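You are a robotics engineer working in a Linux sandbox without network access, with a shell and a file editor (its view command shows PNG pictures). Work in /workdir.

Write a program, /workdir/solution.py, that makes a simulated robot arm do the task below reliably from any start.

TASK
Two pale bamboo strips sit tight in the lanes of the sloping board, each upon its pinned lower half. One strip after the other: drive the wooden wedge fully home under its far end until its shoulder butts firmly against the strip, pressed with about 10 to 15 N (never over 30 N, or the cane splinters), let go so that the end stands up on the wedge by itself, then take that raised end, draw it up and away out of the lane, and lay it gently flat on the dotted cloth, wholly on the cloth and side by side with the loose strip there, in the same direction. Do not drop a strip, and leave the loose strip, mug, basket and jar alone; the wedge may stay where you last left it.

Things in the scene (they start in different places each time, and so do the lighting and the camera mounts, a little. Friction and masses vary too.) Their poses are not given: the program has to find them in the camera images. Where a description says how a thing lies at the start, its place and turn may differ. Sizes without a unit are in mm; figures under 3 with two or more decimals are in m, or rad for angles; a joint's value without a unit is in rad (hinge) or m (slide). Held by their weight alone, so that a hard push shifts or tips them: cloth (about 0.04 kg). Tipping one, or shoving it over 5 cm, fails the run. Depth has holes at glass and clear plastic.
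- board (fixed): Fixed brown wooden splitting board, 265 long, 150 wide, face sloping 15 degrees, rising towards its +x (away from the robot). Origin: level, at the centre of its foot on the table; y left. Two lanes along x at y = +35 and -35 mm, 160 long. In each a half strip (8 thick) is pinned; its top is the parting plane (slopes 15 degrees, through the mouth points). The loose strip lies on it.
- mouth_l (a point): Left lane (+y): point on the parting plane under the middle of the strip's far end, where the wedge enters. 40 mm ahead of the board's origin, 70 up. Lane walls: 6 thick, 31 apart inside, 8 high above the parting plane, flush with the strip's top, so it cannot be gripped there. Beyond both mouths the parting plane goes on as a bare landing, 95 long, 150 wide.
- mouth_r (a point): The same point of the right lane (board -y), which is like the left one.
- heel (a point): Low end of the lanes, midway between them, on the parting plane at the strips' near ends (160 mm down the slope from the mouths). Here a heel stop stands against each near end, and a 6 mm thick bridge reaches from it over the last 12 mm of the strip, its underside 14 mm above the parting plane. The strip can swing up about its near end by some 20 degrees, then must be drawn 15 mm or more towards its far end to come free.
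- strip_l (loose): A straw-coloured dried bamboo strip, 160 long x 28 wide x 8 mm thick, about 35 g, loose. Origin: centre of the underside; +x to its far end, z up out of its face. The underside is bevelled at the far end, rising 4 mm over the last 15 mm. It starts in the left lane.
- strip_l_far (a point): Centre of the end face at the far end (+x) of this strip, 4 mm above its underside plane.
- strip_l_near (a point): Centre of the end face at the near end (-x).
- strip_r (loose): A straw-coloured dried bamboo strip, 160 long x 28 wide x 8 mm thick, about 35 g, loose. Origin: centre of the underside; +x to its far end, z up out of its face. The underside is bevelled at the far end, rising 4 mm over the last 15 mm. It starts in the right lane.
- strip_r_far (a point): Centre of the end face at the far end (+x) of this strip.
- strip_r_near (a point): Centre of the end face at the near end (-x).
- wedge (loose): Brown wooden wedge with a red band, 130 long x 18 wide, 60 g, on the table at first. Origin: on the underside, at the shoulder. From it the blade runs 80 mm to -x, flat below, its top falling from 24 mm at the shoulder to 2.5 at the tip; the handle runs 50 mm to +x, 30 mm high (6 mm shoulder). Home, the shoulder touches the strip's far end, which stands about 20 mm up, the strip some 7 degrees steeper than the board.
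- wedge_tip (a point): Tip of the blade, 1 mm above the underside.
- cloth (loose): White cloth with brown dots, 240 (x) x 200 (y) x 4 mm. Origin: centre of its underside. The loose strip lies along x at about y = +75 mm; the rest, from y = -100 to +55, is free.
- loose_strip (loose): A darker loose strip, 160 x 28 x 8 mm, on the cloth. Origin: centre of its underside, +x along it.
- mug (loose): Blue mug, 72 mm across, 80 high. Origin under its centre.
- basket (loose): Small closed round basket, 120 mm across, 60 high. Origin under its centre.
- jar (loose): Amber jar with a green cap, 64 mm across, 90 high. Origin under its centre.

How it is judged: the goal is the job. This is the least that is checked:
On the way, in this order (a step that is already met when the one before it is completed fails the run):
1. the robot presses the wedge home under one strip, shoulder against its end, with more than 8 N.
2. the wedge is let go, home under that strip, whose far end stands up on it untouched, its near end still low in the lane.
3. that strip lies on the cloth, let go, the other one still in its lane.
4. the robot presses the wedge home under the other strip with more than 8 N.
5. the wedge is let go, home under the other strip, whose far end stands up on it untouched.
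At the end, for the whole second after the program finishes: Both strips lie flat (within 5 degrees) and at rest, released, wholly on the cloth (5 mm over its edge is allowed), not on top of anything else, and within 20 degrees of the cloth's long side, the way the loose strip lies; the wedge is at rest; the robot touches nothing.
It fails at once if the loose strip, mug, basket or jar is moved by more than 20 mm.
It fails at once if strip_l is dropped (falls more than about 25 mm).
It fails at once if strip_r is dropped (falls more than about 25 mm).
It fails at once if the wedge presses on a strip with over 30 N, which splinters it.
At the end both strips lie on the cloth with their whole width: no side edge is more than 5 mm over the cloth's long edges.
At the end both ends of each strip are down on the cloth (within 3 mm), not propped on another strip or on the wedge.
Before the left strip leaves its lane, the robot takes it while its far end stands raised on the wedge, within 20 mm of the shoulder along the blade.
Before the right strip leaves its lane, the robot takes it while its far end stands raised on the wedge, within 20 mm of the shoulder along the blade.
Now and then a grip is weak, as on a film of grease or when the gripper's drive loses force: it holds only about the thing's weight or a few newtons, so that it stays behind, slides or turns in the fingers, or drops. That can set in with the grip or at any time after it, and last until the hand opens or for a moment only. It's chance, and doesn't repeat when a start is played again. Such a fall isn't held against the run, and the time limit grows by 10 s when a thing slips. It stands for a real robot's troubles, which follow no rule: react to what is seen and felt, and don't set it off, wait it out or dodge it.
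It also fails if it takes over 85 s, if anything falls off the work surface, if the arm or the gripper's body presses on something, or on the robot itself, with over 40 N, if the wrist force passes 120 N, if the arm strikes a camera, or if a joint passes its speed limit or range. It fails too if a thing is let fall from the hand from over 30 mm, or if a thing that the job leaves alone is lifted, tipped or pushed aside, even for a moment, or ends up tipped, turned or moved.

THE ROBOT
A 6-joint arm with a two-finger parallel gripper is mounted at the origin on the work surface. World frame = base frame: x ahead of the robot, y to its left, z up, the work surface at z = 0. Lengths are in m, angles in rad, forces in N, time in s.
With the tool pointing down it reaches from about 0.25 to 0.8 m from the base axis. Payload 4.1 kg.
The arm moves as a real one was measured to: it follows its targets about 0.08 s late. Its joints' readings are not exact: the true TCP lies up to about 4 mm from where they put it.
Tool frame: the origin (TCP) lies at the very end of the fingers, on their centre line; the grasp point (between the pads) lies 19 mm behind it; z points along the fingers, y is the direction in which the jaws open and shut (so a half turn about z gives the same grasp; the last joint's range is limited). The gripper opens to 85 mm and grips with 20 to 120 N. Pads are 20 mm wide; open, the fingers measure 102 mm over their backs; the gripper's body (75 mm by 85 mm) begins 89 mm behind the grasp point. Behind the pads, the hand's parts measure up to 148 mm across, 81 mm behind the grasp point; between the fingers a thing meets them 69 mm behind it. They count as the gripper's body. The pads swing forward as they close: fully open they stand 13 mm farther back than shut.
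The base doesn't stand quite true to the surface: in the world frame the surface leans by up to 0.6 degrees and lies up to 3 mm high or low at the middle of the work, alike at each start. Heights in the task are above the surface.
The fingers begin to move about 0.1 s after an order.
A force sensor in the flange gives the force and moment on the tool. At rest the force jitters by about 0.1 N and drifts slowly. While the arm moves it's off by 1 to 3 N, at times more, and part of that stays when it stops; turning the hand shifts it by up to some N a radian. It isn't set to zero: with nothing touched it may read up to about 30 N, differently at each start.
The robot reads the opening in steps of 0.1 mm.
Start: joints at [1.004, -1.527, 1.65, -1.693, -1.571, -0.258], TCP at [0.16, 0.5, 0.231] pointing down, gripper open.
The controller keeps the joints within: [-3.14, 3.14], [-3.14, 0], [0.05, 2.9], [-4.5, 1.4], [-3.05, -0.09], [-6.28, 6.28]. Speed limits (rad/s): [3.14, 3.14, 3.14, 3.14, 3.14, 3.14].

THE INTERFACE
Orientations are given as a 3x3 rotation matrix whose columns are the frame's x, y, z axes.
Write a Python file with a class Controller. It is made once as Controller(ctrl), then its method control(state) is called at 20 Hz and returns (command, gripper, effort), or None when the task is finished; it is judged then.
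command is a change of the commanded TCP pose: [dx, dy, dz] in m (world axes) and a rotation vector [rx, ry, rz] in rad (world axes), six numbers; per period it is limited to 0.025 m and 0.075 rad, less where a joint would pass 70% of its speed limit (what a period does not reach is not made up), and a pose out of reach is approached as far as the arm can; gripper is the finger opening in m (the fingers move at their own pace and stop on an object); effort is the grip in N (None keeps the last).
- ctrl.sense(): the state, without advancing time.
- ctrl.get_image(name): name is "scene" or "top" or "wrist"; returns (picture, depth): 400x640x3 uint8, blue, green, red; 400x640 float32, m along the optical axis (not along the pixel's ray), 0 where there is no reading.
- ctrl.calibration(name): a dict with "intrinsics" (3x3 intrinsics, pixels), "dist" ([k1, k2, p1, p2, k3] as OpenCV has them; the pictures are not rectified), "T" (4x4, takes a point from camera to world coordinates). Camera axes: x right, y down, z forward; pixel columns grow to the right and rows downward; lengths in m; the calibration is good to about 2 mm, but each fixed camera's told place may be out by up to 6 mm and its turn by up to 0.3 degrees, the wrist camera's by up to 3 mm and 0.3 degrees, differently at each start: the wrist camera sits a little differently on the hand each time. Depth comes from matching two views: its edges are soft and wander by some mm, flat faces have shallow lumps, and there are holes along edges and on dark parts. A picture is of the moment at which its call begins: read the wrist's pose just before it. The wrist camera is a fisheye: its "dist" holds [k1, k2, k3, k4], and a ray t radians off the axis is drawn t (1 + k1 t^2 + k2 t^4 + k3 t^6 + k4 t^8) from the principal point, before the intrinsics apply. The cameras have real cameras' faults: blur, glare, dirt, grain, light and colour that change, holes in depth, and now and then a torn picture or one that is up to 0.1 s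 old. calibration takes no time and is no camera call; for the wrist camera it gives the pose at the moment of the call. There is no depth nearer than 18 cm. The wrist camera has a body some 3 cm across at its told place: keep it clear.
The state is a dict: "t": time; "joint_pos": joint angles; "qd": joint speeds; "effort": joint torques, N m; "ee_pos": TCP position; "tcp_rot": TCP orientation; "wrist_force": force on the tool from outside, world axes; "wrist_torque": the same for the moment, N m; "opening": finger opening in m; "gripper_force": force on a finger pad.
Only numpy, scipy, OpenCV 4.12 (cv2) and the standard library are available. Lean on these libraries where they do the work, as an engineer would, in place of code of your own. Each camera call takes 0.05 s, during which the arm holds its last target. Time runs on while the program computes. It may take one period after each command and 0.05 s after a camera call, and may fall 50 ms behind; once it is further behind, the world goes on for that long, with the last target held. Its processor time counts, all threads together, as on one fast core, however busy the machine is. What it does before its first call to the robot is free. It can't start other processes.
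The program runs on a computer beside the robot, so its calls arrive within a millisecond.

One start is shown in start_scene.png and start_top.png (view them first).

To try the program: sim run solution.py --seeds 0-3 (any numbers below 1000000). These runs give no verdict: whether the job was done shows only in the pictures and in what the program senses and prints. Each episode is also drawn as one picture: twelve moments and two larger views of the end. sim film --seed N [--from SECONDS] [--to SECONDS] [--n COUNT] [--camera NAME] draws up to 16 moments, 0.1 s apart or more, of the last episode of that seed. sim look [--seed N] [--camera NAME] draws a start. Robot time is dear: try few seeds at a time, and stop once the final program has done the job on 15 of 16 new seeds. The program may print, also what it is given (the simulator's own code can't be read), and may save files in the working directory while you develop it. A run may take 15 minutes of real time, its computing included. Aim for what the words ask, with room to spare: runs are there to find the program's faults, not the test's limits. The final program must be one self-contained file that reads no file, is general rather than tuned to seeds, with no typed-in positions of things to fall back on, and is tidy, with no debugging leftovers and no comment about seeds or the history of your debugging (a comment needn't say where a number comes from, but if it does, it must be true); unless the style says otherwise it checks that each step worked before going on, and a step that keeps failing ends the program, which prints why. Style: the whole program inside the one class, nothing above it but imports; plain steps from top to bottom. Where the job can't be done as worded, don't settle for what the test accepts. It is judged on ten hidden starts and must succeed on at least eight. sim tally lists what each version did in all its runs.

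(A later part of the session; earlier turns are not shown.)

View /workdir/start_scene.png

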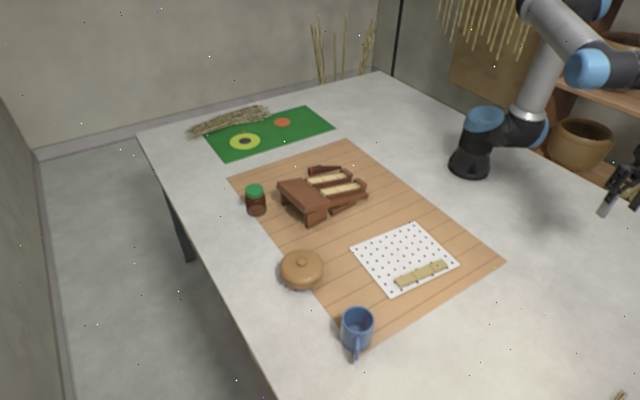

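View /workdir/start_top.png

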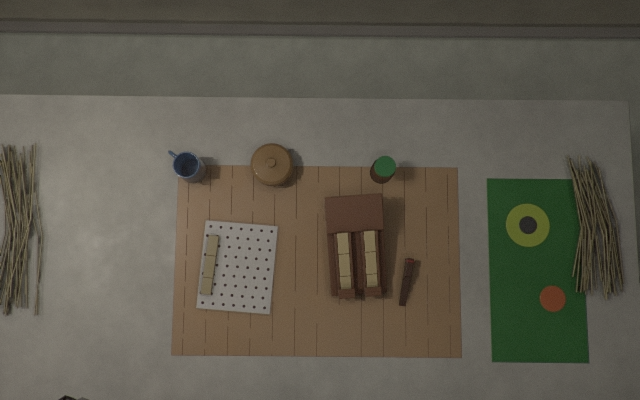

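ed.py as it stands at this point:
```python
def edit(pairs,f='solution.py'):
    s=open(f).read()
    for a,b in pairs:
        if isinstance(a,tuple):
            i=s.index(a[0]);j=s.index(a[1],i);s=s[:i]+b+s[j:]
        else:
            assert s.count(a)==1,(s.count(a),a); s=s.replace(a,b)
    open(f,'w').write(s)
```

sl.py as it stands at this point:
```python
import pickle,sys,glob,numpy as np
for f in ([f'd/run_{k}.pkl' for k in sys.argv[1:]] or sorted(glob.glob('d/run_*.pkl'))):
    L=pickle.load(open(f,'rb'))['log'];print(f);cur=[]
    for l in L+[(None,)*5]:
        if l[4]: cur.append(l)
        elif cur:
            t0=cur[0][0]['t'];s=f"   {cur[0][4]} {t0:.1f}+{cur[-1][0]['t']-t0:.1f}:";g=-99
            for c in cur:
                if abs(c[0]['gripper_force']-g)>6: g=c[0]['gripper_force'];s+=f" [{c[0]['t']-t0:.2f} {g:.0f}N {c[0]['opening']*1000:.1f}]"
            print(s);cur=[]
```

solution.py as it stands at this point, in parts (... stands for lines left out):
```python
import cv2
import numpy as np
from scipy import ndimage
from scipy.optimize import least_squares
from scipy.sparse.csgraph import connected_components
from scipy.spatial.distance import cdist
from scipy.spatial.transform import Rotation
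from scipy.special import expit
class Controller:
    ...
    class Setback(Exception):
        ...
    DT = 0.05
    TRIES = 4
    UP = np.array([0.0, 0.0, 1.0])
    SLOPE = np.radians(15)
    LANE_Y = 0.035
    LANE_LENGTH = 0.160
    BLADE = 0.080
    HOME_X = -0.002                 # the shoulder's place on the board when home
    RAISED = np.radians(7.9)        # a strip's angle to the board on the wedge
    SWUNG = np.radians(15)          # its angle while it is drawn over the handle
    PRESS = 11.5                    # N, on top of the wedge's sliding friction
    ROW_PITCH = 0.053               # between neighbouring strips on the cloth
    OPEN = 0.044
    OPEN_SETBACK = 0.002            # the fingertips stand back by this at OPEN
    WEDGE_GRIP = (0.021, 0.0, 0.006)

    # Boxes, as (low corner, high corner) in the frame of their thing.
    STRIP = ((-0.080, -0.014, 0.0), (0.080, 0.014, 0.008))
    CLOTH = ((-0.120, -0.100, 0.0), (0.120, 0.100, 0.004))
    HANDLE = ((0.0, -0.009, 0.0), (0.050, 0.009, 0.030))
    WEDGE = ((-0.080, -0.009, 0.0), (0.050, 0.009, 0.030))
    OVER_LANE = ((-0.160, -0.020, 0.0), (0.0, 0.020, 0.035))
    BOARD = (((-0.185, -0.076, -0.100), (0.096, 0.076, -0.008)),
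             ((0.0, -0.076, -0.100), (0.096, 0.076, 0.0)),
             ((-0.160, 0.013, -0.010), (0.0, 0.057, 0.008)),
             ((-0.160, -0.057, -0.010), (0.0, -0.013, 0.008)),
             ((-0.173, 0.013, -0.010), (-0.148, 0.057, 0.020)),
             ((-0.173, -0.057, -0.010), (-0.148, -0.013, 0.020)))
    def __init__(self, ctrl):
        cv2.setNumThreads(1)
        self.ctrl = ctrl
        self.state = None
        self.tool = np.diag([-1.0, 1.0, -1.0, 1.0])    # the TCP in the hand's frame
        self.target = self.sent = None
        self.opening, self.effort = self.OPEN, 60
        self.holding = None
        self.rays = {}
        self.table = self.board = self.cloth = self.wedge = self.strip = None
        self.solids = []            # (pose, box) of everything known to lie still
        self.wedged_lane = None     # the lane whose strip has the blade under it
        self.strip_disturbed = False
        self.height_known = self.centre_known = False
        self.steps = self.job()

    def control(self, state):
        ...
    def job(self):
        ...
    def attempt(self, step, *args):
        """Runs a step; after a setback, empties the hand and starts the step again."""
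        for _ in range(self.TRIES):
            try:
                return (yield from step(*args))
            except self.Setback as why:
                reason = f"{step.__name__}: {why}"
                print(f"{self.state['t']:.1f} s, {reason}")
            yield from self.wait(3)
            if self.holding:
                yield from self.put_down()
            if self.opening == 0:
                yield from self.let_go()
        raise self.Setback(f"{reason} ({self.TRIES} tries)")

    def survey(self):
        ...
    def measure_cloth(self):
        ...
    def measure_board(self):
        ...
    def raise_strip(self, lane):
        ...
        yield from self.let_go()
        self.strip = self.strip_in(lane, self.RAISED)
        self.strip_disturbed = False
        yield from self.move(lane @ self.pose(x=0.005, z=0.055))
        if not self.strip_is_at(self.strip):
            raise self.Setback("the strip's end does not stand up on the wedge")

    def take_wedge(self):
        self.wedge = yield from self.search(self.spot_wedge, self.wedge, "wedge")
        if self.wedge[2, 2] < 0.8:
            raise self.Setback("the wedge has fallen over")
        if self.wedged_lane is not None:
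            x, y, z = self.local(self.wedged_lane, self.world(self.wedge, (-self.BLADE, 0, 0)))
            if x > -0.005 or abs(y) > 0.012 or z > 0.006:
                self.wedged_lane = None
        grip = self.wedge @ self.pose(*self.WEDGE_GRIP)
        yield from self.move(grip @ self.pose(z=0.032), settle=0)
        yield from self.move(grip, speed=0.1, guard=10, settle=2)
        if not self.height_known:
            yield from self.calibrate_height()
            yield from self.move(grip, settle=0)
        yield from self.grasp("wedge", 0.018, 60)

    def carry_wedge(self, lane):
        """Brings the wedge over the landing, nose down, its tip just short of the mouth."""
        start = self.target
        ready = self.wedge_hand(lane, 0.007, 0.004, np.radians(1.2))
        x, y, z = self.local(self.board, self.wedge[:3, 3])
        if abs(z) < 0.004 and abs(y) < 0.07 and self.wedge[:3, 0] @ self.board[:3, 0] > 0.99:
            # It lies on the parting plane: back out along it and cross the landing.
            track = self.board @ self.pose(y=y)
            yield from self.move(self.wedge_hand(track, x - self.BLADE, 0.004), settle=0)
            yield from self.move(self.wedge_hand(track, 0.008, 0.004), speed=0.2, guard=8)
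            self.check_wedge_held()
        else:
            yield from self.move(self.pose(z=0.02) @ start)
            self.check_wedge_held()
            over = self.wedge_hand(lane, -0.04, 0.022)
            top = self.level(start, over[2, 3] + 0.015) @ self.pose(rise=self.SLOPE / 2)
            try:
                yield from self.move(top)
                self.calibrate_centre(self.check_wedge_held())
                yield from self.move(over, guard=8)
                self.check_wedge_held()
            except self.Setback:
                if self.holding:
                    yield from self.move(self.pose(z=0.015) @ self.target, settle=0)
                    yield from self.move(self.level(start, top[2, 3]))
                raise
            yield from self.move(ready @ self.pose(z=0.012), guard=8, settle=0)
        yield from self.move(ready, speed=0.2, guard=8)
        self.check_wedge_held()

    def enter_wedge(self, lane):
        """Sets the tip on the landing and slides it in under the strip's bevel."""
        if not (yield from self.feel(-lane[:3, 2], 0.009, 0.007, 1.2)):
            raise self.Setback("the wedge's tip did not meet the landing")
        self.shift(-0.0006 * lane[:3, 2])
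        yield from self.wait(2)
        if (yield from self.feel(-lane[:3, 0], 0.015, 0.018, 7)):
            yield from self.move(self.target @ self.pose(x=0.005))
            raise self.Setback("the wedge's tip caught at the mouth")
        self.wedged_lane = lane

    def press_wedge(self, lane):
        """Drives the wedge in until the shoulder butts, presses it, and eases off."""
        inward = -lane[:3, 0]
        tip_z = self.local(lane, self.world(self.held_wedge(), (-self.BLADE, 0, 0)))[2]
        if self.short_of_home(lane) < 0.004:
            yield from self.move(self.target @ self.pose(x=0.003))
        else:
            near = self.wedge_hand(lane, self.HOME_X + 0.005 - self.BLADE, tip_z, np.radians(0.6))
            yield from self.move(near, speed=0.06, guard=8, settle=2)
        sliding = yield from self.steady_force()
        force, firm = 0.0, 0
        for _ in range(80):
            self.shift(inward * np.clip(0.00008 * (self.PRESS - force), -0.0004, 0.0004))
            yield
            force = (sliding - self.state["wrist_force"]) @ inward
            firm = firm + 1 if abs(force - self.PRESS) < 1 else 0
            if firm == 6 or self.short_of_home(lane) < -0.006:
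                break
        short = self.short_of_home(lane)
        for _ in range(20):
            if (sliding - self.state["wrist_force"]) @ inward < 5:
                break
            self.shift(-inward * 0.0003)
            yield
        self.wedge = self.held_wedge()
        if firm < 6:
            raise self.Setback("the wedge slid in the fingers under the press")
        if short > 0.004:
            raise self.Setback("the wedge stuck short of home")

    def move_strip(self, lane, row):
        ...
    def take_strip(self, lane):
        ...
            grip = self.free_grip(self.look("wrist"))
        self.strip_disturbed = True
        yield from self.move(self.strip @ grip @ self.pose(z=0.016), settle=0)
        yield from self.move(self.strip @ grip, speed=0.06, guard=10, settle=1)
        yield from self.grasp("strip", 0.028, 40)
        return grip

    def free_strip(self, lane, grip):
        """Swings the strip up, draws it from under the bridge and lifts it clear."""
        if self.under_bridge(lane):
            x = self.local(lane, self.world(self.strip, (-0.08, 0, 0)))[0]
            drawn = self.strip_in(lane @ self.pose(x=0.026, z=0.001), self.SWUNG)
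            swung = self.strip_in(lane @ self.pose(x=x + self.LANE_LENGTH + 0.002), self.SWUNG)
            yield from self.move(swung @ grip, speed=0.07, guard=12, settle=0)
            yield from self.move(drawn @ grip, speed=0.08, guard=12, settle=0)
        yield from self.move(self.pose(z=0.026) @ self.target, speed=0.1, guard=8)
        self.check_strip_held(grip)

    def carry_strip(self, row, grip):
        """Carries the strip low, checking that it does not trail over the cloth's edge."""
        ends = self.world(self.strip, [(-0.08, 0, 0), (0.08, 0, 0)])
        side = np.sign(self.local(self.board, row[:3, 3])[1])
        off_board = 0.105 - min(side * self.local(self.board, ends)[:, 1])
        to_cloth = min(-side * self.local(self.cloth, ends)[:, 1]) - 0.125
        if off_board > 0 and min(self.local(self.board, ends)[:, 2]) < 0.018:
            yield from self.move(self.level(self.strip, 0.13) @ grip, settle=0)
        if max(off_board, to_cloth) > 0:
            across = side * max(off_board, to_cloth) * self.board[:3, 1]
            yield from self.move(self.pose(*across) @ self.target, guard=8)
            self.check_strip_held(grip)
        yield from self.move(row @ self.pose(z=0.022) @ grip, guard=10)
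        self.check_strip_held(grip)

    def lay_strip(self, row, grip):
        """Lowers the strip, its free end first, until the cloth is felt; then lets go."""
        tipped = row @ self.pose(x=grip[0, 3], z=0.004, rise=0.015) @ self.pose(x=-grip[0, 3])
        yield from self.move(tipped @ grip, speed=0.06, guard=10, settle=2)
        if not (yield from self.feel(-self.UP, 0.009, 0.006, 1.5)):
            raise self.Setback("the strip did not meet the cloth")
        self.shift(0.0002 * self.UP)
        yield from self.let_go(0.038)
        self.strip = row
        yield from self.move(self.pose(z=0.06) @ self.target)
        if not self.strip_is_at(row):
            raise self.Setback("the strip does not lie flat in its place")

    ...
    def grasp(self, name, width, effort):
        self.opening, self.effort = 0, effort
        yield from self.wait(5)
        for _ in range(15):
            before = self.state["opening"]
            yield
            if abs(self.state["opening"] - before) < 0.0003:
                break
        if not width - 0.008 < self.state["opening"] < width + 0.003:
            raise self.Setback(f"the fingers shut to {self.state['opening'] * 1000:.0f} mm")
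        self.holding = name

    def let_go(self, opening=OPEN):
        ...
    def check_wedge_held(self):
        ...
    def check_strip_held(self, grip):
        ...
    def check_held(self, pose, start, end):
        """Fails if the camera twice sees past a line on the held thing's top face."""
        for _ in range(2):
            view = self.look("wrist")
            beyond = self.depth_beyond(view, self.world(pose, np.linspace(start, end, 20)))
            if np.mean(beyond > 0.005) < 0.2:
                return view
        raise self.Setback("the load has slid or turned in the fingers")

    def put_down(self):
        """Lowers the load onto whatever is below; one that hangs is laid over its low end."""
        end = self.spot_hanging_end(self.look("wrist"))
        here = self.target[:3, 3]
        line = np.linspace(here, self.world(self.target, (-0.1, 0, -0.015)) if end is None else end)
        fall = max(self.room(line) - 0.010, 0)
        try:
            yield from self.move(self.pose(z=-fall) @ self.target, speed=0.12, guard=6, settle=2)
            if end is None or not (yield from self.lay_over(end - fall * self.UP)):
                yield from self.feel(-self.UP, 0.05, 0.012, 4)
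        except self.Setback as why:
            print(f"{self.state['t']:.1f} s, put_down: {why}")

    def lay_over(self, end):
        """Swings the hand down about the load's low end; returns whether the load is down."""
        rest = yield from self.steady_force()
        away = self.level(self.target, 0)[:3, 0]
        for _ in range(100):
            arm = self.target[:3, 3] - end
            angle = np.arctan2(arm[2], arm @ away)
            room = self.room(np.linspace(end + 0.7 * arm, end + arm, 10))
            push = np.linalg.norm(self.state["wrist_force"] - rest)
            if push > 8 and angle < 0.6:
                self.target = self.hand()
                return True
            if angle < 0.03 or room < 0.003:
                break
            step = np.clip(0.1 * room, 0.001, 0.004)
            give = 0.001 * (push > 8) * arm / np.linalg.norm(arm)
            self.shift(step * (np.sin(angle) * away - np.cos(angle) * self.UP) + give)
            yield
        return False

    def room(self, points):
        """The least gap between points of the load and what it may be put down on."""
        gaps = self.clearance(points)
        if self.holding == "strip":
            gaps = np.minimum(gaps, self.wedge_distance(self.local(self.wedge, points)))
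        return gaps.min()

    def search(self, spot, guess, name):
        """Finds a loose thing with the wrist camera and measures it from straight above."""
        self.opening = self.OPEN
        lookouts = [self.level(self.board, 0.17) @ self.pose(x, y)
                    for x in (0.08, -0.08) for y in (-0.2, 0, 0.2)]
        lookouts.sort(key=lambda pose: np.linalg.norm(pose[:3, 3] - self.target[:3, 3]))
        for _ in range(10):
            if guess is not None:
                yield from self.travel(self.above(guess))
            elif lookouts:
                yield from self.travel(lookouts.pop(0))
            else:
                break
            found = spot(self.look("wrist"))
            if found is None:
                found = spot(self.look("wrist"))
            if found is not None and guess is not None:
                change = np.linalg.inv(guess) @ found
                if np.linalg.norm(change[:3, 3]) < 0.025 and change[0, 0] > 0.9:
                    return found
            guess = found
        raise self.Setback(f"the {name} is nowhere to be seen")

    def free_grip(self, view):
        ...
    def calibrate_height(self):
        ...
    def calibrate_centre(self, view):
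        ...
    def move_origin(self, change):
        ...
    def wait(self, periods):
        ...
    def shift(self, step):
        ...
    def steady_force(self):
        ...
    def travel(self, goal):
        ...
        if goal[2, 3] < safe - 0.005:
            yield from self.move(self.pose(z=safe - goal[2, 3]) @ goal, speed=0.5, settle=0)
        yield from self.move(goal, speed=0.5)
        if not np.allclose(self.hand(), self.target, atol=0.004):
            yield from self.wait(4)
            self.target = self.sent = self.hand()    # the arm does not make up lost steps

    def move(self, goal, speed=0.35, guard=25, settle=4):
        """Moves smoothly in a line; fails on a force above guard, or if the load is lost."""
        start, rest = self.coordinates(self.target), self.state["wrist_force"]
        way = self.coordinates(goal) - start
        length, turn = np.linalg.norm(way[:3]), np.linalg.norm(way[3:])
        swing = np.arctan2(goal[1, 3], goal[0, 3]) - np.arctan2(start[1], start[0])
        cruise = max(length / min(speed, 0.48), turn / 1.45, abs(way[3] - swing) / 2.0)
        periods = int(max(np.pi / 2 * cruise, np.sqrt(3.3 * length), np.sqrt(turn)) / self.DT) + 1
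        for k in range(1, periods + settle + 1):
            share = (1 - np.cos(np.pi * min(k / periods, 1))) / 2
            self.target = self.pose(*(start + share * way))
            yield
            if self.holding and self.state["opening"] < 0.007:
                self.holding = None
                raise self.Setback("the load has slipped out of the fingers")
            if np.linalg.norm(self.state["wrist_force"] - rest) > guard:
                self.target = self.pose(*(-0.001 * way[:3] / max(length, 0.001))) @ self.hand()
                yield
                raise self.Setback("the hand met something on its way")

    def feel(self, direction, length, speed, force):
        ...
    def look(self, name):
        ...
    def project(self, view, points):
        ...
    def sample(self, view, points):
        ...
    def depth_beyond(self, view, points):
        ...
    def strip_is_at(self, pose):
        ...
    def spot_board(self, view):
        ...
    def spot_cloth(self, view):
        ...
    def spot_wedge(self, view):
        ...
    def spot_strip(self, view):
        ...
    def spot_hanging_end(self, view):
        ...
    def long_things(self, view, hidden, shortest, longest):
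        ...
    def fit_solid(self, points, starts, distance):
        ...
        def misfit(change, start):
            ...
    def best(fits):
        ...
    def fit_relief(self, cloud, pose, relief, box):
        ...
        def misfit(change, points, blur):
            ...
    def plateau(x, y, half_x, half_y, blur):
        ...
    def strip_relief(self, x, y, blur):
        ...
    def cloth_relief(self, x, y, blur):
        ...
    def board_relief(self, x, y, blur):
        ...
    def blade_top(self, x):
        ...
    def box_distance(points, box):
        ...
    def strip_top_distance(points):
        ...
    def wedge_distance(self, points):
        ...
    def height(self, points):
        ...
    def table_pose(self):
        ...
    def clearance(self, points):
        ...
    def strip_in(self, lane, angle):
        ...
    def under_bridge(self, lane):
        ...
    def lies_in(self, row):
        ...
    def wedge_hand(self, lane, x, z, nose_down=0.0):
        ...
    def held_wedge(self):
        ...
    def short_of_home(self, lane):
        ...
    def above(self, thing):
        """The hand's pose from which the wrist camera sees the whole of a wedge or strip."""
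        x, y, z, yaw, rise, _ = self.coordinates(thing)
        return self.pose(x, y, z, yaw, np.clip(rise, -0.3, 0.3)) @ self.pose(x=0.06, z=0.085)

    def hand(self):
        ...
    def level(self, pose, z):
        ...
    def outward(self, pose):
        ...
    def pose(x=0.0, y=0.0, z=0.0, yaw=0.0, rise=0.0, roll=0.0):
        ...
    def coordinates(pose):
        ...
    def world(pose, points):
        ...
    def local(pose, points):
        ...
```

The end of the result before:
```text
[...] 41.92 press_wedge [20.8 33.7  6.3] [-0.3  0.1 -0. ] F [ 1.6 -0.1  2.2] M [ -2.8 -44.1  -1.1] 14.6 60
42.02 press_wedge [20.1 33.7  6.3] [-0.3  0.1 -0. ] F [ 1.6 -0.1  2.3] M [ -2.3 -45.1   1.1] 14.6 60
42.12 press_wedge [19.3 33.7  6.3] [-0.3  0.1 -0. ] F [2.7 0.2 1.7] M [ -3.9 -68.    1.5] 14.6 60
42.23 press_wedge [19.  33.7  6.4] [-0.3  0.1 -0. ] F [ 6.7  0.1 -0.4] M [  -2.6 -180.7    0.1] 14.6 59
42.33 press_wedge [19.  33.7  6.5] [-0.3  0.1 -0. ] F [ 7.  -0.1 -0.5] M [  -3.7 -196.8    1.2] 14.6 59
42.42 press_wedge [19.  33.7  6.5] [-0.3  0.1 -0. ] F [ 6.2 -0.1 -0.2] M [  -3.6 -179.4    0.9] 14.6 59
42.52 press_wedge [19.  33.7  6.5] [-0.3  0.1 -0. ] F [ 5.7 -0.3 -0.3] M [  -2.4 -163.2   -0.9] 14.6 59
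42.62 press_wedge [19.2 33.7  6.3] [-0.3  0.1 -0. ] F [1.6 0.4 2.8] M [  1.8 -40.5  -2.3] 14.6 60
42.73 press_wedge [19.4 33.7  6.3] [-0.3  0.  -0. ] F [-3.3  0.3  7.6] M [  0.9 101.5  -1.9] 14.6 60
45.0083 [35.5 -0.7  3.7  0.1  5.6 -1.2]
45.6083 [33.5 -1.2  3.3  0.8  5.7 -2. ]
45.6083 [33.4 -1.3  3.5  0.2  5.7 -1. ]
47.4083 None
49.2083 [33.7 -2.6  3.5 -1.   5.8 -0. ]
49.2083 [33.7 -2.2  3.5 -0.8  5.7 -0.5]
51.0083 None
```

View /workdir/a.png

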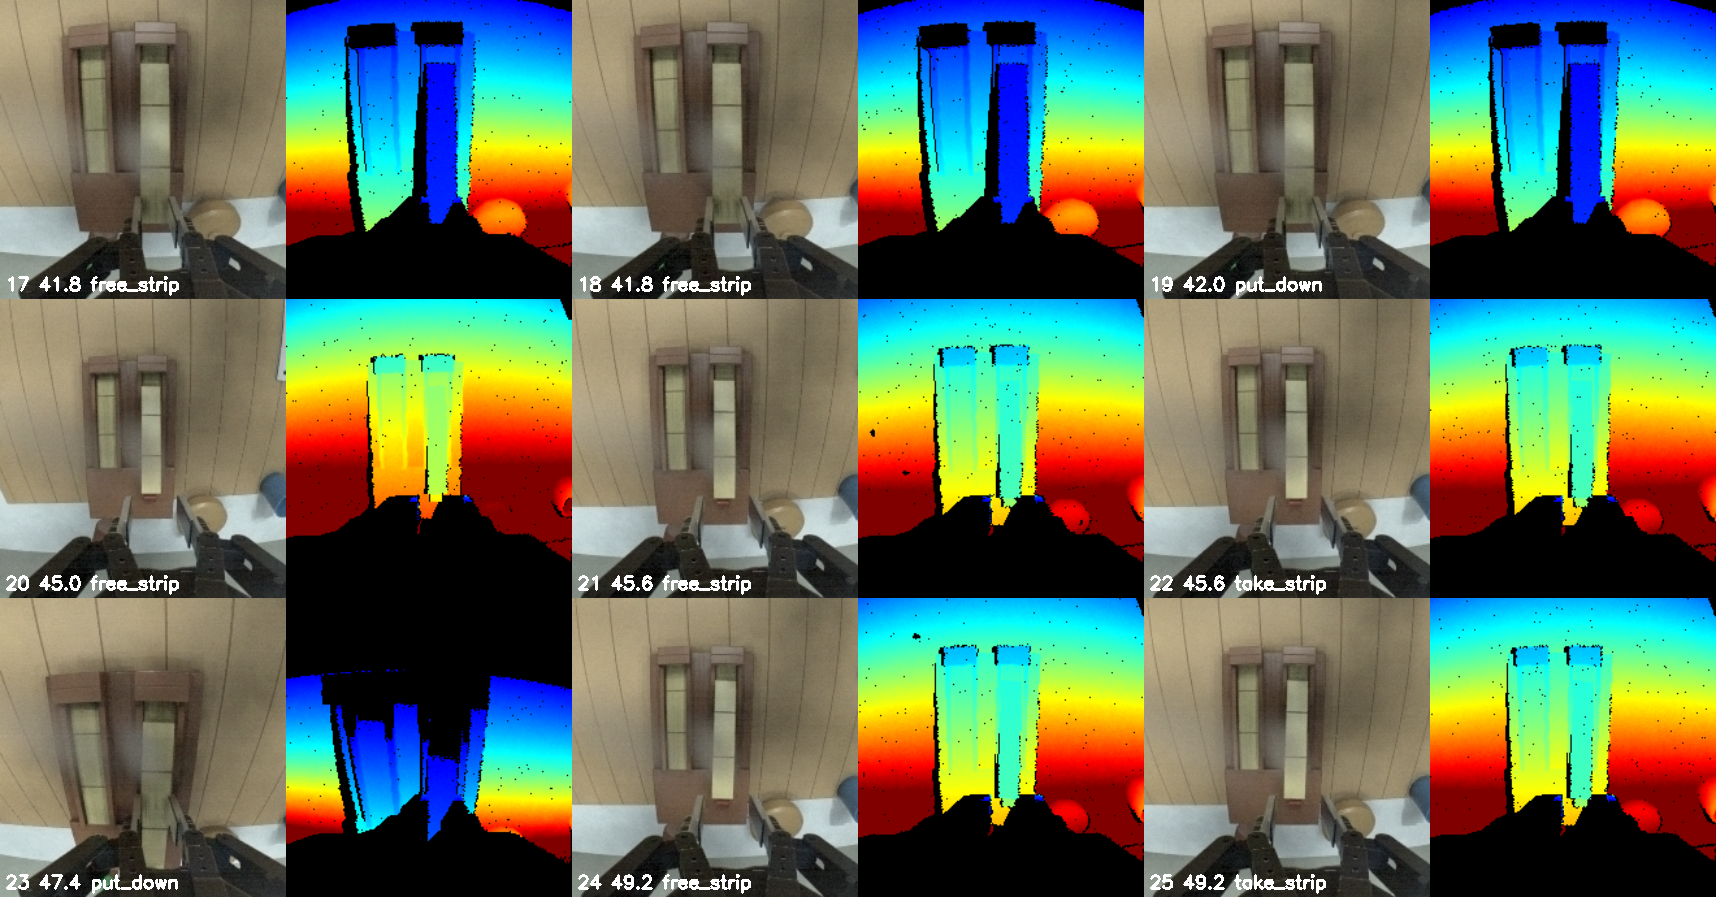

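```bash
cd /workdir; python3 - <<'E'
from ed import edit
edit([
("TRIES = 4","TRIES = 6"),
("        self.holding = None\n        self.rays","""        self.holding = None         # "wedge" or "strip"
        self.gripped_at = self.unloaded = None    # the hand's pose and force before the grip
        self.way_back = []          # poses to go back through if the grip fails
        self.rays"""),
(("    def take_wedge(","    def enter_wedge("),'''    def take_wedge(self):
        """Finds the wedge and grips it by the handle."""
        self.wedge = yield from self.search(self.spot_wedge, self.wedge, "wedge")
        if self.wedge[2, 2] < 0.8:
            raise self.Setback("the wedge has fallen over")
        if self.wedged_lane is not None:
            x, y, z = self.local(self.wedged_lane, self.world(self.wedge, (-self.BLADE, 0, 0)))
            if x > -0.005 or abs(y) > 0.012 or z > 0.006:
                self.wedged_lane = None
            else:    # it cannot be farther in than home
                self.wedge = self.wedge @ self.pose(x=max(self.HOME_X - self.BLADE - x, 0))
        grip = self.wedge @ self.pose(*self.WEDGE_GRIP)
        yield from self.move(grip @ self.pose(z=0.032), settle=0)
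        yield from self.move(grip, speed=0.1, guard=10, settle=2)
        if not self.height_known:
            yield from self.calibrate_height()
            yield from self.move(grip, guard=40, settle=2)
        yield from self.grasp("wedge", 0.018, 60)

    def carry_wedge(self, lane):
        """Brings the wedge over the landing, nose down, its tip just short of the mouth."""
        start = self.target
        ready = self.wedge_hand(lane, 0.007, 0.005, np.radians(1.2))
        x, y, z = self.local(self.board, self.wedge[:3, 3])
        if abs(z) < 0.004 and abs(y) < 0.07 and self.wedge[:3, 0] @ self.board[:3, 0] > 0.99:
            # It lies on the parting plane: back out along it and cross the landing.
            track = self.board @ self.pose(y=y)
            yield from self.move(self.wedge_hand(track, x - self.BLADE, 0.004), settle=0)
            self.way_back = []
            yield from self.move(self.wedge_hand(track, 0.007, 0.004), speed=0.2, guard=8)
            self.check_wedge_held()
        else:
            yield from self.move(self.pose(z=0.02) @ start)
            self.check_wedge_held()
            over = self.wedge_hand(lane, -0.04, 0.022)
            top = self.level(start, over[2, 3] + 0.015) @ self.pose(rise=self.SLOPE / 2)
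            self.way_back = []
            yield from self.move(top)
            self.calibrate_centre(self.check_wedge_held())
            self.way_back = [top]
            yield from self.move(over, guard=8)
            self.way_back = []
            self.check_wedge_held()
            yield from self.move(ready @ self.pose(z=0.012), guard=8, settle=0, may_trail=True)
        yield from self.move(ready, speed=0.2, guard=8, may_trail=True)
        self.check_wedge_held()

'''),
(("        if self.short_of_home(lane) < 0.004:","        sliding ="),'''        near = self.wedge_hand(lane, self.HOME_X + 0.005 - self.BLADE, tip_z, np.radians(0.6))
        self.way_back = []
        if self.short_of_home(lane) < 0.007:
            yield from self.move(self.pose(*(-0.002 * inward)) @ near, settle=0)
        yield from self.move(near, speed=0.06, guard=8, settle=2)
'''),
("self.short_of_home(lane) < -0.006:","self.grip_is_slack() or self.short_of_home(lane) < -0.006:"),
('"the wedge slid in the fingers under the press"','"the grip on the wedge gave way under the press"'),
(("    def free_strip(","    def lay_strip("),'''    def free_strip(self, lane, grip):
        """Swings the strip up, draws it from under the bridge and lifts it clear."""
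        clear = self.pose(z=0.026) @ self.target
        if self.under_bridge(lane):
            out = self.local(lane, self.world(self.strip, (-0.08, 0, 0)))[0] + self.LANE_LENGTH
            for x in (out + 0.002, 0.026):
                drawn = self.strip_in(lane @ self.pose(x=x, z=0.001), self.SWUNG) @ grip
                yield from self.move(drawn, speed=0.08, guard=12, settle=0)
                self.way_back.append(drawn)
            clear = self.strip_in(lane @ self.pose(x=0.026, z=0.021), self.RAISED) @ grip
        yield from self.move(clear, speed=0.1, guard=10)
        self.check_strip_held(grip)
        self.way_back = []

    def carry_strip(self, row, grip):
        """Carries the strip low, checking that it does not trail over the cloth's edge."""
        ends = self.world(self.strip, [(-0.08, 0, 0), (0.08, 0, 0)])
        side = np.sign(self.local(self.board, row[:3, 3])[1])
        _, out, above = (self.local(self.board, ends) * (1, side, 1)).min(axis=0)
        to_cloth = min(-side * self.local(self.cloth, ends)[:, 1]) - 0.125
        across = max(0.135 - out, to_cloth)
        if out < 0.09 and above < 0.015:
            yield from self.move(self.level(self.strip, 0.125) @ grip, settle=0)
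        if across > 0:
            beside = self.pose(*(side * across * self.board[:3, 1])) @ self.target
            yield from self.move(beside, guard=8, may_trail=True)
            self.check_strip_held(grip)
        yield from self.move(row @ self.pose(z=0.022) @ grip, guard=10)
        self.check_strip_held(grip)

'''),
("        self.opening, self.effort = 0, effort\n","        self.gripped_at, self.unloaded = self.target, self.state[\"wrist_force\"]\n        self.opening, self.effort = 0, effort\n"),
("        self.holding = name\n","""        # The pads swing forward as they squeeze: take that load off the support.
        self.holding, self.gripped_at = name, self.target @ self.pose(z=0.0008)
        self.way_back = [self.gripped_at]
        yield from self.move(self.gripped_at, guard=40, settle=1)

    def grip_is_slack(self):
        return self.state["gripper_force"] < 0.6 * self.effort
"""),
("self.gripped_at, self.unloaded = self.target, self.state","self.unloaded = self.state"),
(("    def put_down(","    def room("),'''    def put_down(self):
        """Takes the load back if the way is known, and lowers it onto whatever is below."""
        for pose in reversed(self.way_back):
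            far = np.linalg.norm((pose - self.target)[:3, 3]) > 0.05
            if not (yield from self.try_move(pose, 0.25 if far else 0.04)):
                break
        back = np.allclose(self.target, self.gripped_at, atol=0.002)
        on_board = self.holding == "wedge" and self.box_distance(
            self.local(self.board, self.held_wedge()[:3, 3]), self.PARTING_PLANE) < 0.003
        if back or on_board or not self.holding:
            return
        yield from self.wait(2)
        end = self.spot_hanging_end(self.look("wrist"))
        low = self.world(self.target, (-0.1, 0, -0.015)) if end is None else end
        height = self.target[2, 3]
        fall = max(self.room(np.linspace(self.target[:3, 3], low)) - 0.012, 0)
        yield from self.try_move(self.pose(z=-fall) @ self.target, 0.12)
        if end is not None:
            yield from self.lay_over(end - (height - self.target[2, 3]) * self.UP)
        if self.holding and (self.state["wrist_force"] - self.unloaded)[2] < 6:
            yield from self.feel(-self.UP, 0.12, 0.012, 3)

    def try_move(self, goal, speed):
        try:
            yield from self.move(goal, speed, guard=7, settle=1, may_trail=True)
        except self.Setback:
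            return False
        return True

    def lay_over(self, end):
        """Swings the hand down about the load's low end, giving way if that end jams."""
        away = self.level(self.target, 0)[:3, 0]
        for _ in range(120):
            arm = self.target[:3, 3] - end
            outward = arm / np.linalg.norm(arm)
            angle = np.arctan2(arm[2], arm @ away)
            room = self.room(np.linspace(end + 0.7 * arm, end + arm, 10))
            force = self.state["wrist_force"] - self.unloaded
            down = np.linalg.norm(force) > (8 if room < 0.015 else 22)
            if down or angle < 0.03 or room < 0.004 or self.state["opening"] < 0.007:
                return
            step = np.clip(0.1 * room, 0.001, 0.004)
            give = 0.001 * (force @ outward > 6) * outward
            self.shift(step * (np.sin(angle) * away - np.cos(angle) * self.UP) + give)
            yield

'''),
("    OVER_LANE =","    PARTING_PLANE = ((-0.160, -0.075, 0.0), (0.095, 0.075, 0.0))\n    OVER_LANE ="),
('''guard=25, settle=4):
        """Moves smoothly in a line; fails on a force above guard, or if the load is lost."""''','''guard=25, settle=4, may_trail=False):
        """Moves smoothly in a line; fails on a force above guard, or if the grip fails.

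        Where the load may trail, because there is no good place to put it down on the
        way, the move goes on with a slack grip for as long as the load stays in the hand.
        """'''),
('''                self.holding = None
                raise self.Setback("the load has slipped out of the fingers")
''','''                lost, self.holding = self.holding, None
                raise self.Setback(f"the {lost} has slipped out of the fingers")
            if self.holding and self.grip_is_slack() and not may_trail:
                raise self.Setback(f"the grip on the {self.holding} has gone slack")
'''),
('"the load has slid or turned in the fingers"','f"the {self.holding} has slid or turned in the fingers"'),
("self.pose(x=0.06, z=0.085)","self.pose(x=0.07, z=0.085)"),
("""            if self.opening == 0:
                yield from self.let_go()
""","""            if self.opening == 0:
                yield from self.let_go()
                self.note_release(step)
"""),
("                self.note_release(step)\n",""),
("""        self.opening = self.OPEN
        lookouts =""","""        self.opening = self.OPEN
        if self.dropped_at is not None:
            guess, self.dropped_at = self.dropped_at, None
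        lookouts ="""),
("""            if self.opening == 0:
                yield from self.let_go()
""","""            if self.opening == 0:
                self.dropped_at = self.hand() @ self.pose(x=-0.05, z=-0.01)
                yield from self.let_go()
"""),
("        self.way_back = []          #","        self.dropped_at = None      # roughly where a load was left after a setback\n        self.way_back = []          #"),
("< 0.025 and change[0, 0] > 0.9","< 0.035 and change[0, 0] > 0.9"),
("self.pose(x=-0.05, z=-0.01)","self.pose(x=-0.04, z=-0.005)"),
])
E
cat > inject.py <<'E'

Logged=Controller
class Controller(Logged):
    # development only: loosen the fingers at a chosen moment
    PLAN=PLANS
    def control(s,st):
        r=super().control(st)
        if r is None or s.key not in s.PLAN: return r
        ph,nth,delay,op,dur=s.PLAN[s.key]
        d=s.__dict__
        if s.phase==ph and d.get('last')!=ph:
            d['n']=d.get('n',0)+1
            if s.n==nth: s.t0=st['t']+delay
        s.last=s.phase
        if 't0' in d and not d.get('over') and st['t']>=s.t0:
            if r[1]>0 or st['t']>s.t0+dur: s.over=True
            else: return r[0],op,r[2]
        return r
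E
mk(){ cat solution.py logger.py > dev.py; echo "PLANS=$1" >> dev.py; cat inject.py >> dev.py; }
mk "{495795:('carry_strip',1,.3,.0274,99),478447:('carry_strip',2,.4,.0272,.6),489915:('carry_wedge',1,1.9,.0176,.5),502951:('press_wedge',1,2.6,.0174,99)}"
sim run dev.py --seeds 0-3 | grep -v -E "measure_|enter_w"; python3 sl.py 495795 478447 489915 502951
```

```text
seed 0: ran (60.58 s, 0.12 s of it while the program computed)
  peaks (forces smoothed over 0.04 s; joint_speed as a share of its limit): {'wrist_N': 14.04, 'joint_speed': 0.63}
  printed:
    key 495795
      9.3 take_wedge dF 7.4 op 14.4 gf 61 [ -90.4 -360.3  -49.4   -8.6  -14.9   -2.4]
      13.3 carry_wedge dF 3.9 op 14.4 gf 61 [ 0.  -0.8 -1.3]
      18.7 press_wedge dF 12.6 op 14.4 gf 61 [-1.9 -0.1  1.5  0.   0.8 -0. ]
      21.0 take_strip dF 8.0 op 24.8 gf 40 
      22.5 free_strip dF 2.0 op 24.8 gf 40 
    23.9 s, move_strip: the grip on the strip has gone slack
      27.2 put_down dF 1.9 op 27.4 gf 10 
    28.4 s, move_strip: there is no room for the fingers beside the strip
      31.0 take_strip dF 4.6 op 24.6 gf 41 
      31.6 free_strip dF 1.9 op 24.6 gf 41 
      33.3 carry_strip dF 3.0 op 24.6 gf 41 
      35.6 lay_strip dF 11.8 op 38.0 gf 0 
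      39.6 take_wedge dF 11.9 op 14.6 gf 60 [ -2.2 -37.7   0.    0.2  -0.   -0. ]
      41.6 carry_wedge dF 3.0 op 14.6 gf 60 [ 0.  -0.8 -1.3]
      47.0 press_wedge dF 12.3 op 14.6 gf 60 [-1.1 -0.1  0.8 -0.   0.7 -0. ]
      49.3 take_strip dF 8.8 op 24.8 gf 40 
    49.6 s, move_strip: the grip on the strip has gone slack
      50.5 put_down dF 1.5 op 27.0 gf 13 
      53.3 take_strip dF 7.5 op 24.7 gf 40 
      54.8 free_strip dF 2.7 op 24.7 gf 40 
      57.1 carry_strip dF 3.3 op 24.7 gf 40 
      59.2 lay_strip dF 3.7 op 38.0 gf 0 
    Both strips lie on the cloth.
seed 1: ran (53.92 s, 0.12 s of it while the program computed)
  peaks (forces smoothed over 0.04 s; joint_speed as a share of its limit): {'wrist_N': 18.33, 'joint_speed': 0.62}
  printed:
    key 478447
      8.7 take_wedge dF 14.7 op 14.5 gf 60 [-259.7 -202.3   -2.   -13.9  -14.6   -3.7]
      12.7 carry_wedge dF 3.2 op 14.5 gf 60 [ 0.   2.3 -0.2]
      18.3 press_wedge dF 13.3 op 14.5 gf 61 [-2.7 -0.1  1.1  0.   0.7 -0. ]
      20.6 take_strip dF 7.8 op 24.8 gf 40 
      22.1 free_strip dF 1.7 op 24.8 gf 40 
      24.4 carry_strip dF 3.4 op 24.8 gf 40 
      26.4 lay_strip dF 2.9 op 38.0 gf 0 
      30.2 take_wedge dF 12.5 op 14.6 gf 60 [ -0.9 -36.5   0.   -3.1  -0.   -0. ]
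      32.2 carry_wedge dF 2.8 op 14.6 gf 60 [ 0.   2.3 -0.2]
      37.3 press_wedge dF 12.6 op 14.6 gf 60 [ 0.8 -0.1  0.7  0.   0.8 -0. ]
      39.6 take_strip dF 8.7 op 24.8 gf 40 
      41.1 free_strip dF 1.9 op 24.8 gf 40 
    42.1 s, move_strip: the grip on the strip has gone slack
      45.4 put_down dF 5.0 op 24.6 gf 49 
      48.2 take_strip dF 4.7 op 24.6 gf 41 
      48.9 free_strip dF 1.6 op 24.6 gf 41 
      50.2 carry_strip dF 3.8 op 24.6 gf 41 
      52.6 lay_strip dF 10.9 op 38.0 gf 0 
    Both strips lie on the cloth.
seed 2: ran (58.29 s, 0.14 s of it while the program computed)
  peaks (forces smoothed over 0.04 s; joint_speed as a share of its limit): {'wrist_N': 21.98, 'joint_speed': 0.64}
  printed:
    key 489915
    8.7 s, raise_strip: the grip on the wedge has gone slack
      9.0 put_down dF 0.2 op 17.2 gf 14 
      12.1 take_wedge dF 6.5 op 14.4 gf 61 [ -26.8 -249.8  -64.6   17.3  -14.5    4.3]
    14.1 s, raise_strip: the grip on the wedge has gone slack
      18.3 put_down dF 10.2 op 14.4 gf 64 
      21.3 take_wedge dF 5.0 op 14.4 gf 61 [ -26.5 -250.5  -64.5   16.   -14.6    3.9]
      24.8 carry_wedge dF 2.7 op 14.4 gf 61 [ 0.   0.5 -0.5]
      30.0 press_wedge dF 12.5 op 14.4 gf 61 [-0.9 -0.1  2.   0.   0.7 -0. ]
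      32.3 take_strip dF 10.4 op 24.8 gf 40 
      33.8 free_strip dF 1.5 op 24.8 gf 40 
      36.1 carry_strip dF 2.4 op 24.8 gf 40 
      38.2 lay_strip dF 3.3 op 38.0 gf 0 
      41.9 take_wedge dF 13.0 op 14.6 gf 60 [ -0.1 -34.6   0.   -1.7  -0.    0. ]
      43.8 carry_wedge dF 2.1 op 14.6 gf 60 [ 0.   0.5 -0.5]
      49.1 press_wedge dF 12.7 op 14.6 gf 60 [ 0.6 -0.1  0.5  0.   0.7 -0. ]
      51.4 take_strip dF 10.3 op 24.8 gf 40 
      52.9 free_strip dF 1.7 op 24.8 gf 40 
      54.8 carry_strip dF 2.7 op 24.8 gf 40 
      56.9 lay_strip dF 3.6 op 38.0 gf 0 
    Both strips lie on the cloth.
seed 3: stopped at 23.29 s: the program stopped with an error, or used up its computing time (23.29 s, 0.14 s of it while the program computed)
  peaks (forces smoothed over 0.04 s; joint_speed as a share of its limit): {'wrist_N': 8.28, 'joint_speed': 0.63}
  printed:
    Traceback (most recent call last):
      File "/workdir/dev.py", line 921, in control
        r=super().control(st)
      File "/workdir/dev.py", line 893, in control
        try: r=super().control(st)
               ~~~~~~~~~~~~~~~^^^^
      File "/workdir/dev.py", line 79, in control
        next(self.steps)
        ~~~~^^^^^^^^^^^^
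      File "/workdir/dev.py", line 100, in job
        yield from self.attempt(self.raise_strip, lane)
      File "/workdir/dev.py", line 114, in attempt
        yield from self.put_down()
      File "/workdir/dev.py", line 908, in f
        print(f"  {s.state['t']:.1f} {n} dF {np.linalg.norm(F-F[0],axis=1).max():.1f} op {s.state['opening']*1000:.1f} gf {s.state['gripper_force']:.0f}",x)
                                                              ~^^^
    IndexError: index 0 is out of bounds for axis 0 with size 0
    key 502951
      8.9 take_wedge dF 6.1 op 14.4 gf 61 [ -34.2 -190.1  -64.1   25.   -13.7    6.2]
    11.9 s, raise_strip: the hand met something on its way
      12.7 put_down dF 7.7 op 13.9 gf 66 
      17.4 take_wedge dF 6.5 op 14.4 gf 62 [ 85.6 -36.4  -0.   -1.1  -0.    0. ]
      18.3 carry_wedge dF 1.4 op 14.4 gf 62 [ 0.   0.5 -2. ]
    23.1 s, raise_strip: the grip on the wedge gave way under the press
seed 0 drawn, picture: /workdir/pics/film_17_0.png
seed 1 drawn, picture: /workdir/pics/film_17_1.png
seed 2 drawn, picture: /workdir/pics/film_17_2.png
seed 3 drawn, picture: /workdir/pics/film_17_3.png
4 run
d/run_495795.pkl
   wedge 9.2+9.5: [0.00 61N 14.4]
   strip 20.9+6.2: [0.00 41N 24.8] [2.10 9N 27.3]
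   strip 30.8+3.9: [0.00 41N 24.6]
   wedge 39.5+7.4: [0.00 60N 14.6]
   strip 49.1+1.4: [0.00 41N 24.8] [0.50 8N 27.4]
   strip 53.1+5.2: [0.00 41N 24.8]
d/run_478447.pkl
   wedge 8.6+9.6: [0.00 61N 14.5]
   strip 20.4+5.1: [0.00 41N 24.8]
   wedge 30.0+7.2: [0.00 60N 14.6]
   strip 39.5+5.9: [0.00 41N 24.8] [2.20 11N 27.2] [2.85 42N 24.6]
   strip 48.1+3.6: [0.00 41N 24.6]
d/run_489915.pkl
   wedge 8.6+0.4: [0.00 61N 14.4] [0.15 15N 17.2]
   wedge 11.9+6.3: [0.00 61N 14.4] [2.20 10N 17.5] [2.75 61N 14.4]
   wedge 21.2+8.8: [0.00 61N 14.4]
   strip 32.2+5.2: [0.00 41N 24.8]
   wedge 41.8+7.2: [0.00 60N 14.6]
   strip 51.2+4.8: [0.00 41N 24.8]
d/run_502951.pkl
   wedge 8.7+3.9: [0.00 61N 14.4] [2.95 15N 17.3] [3.05 32N 15.8] [3.10 65N 13.9]
   wedge 17.3+6.0: [0.00 62N 14.4] [5.85 13N 17.3]
```

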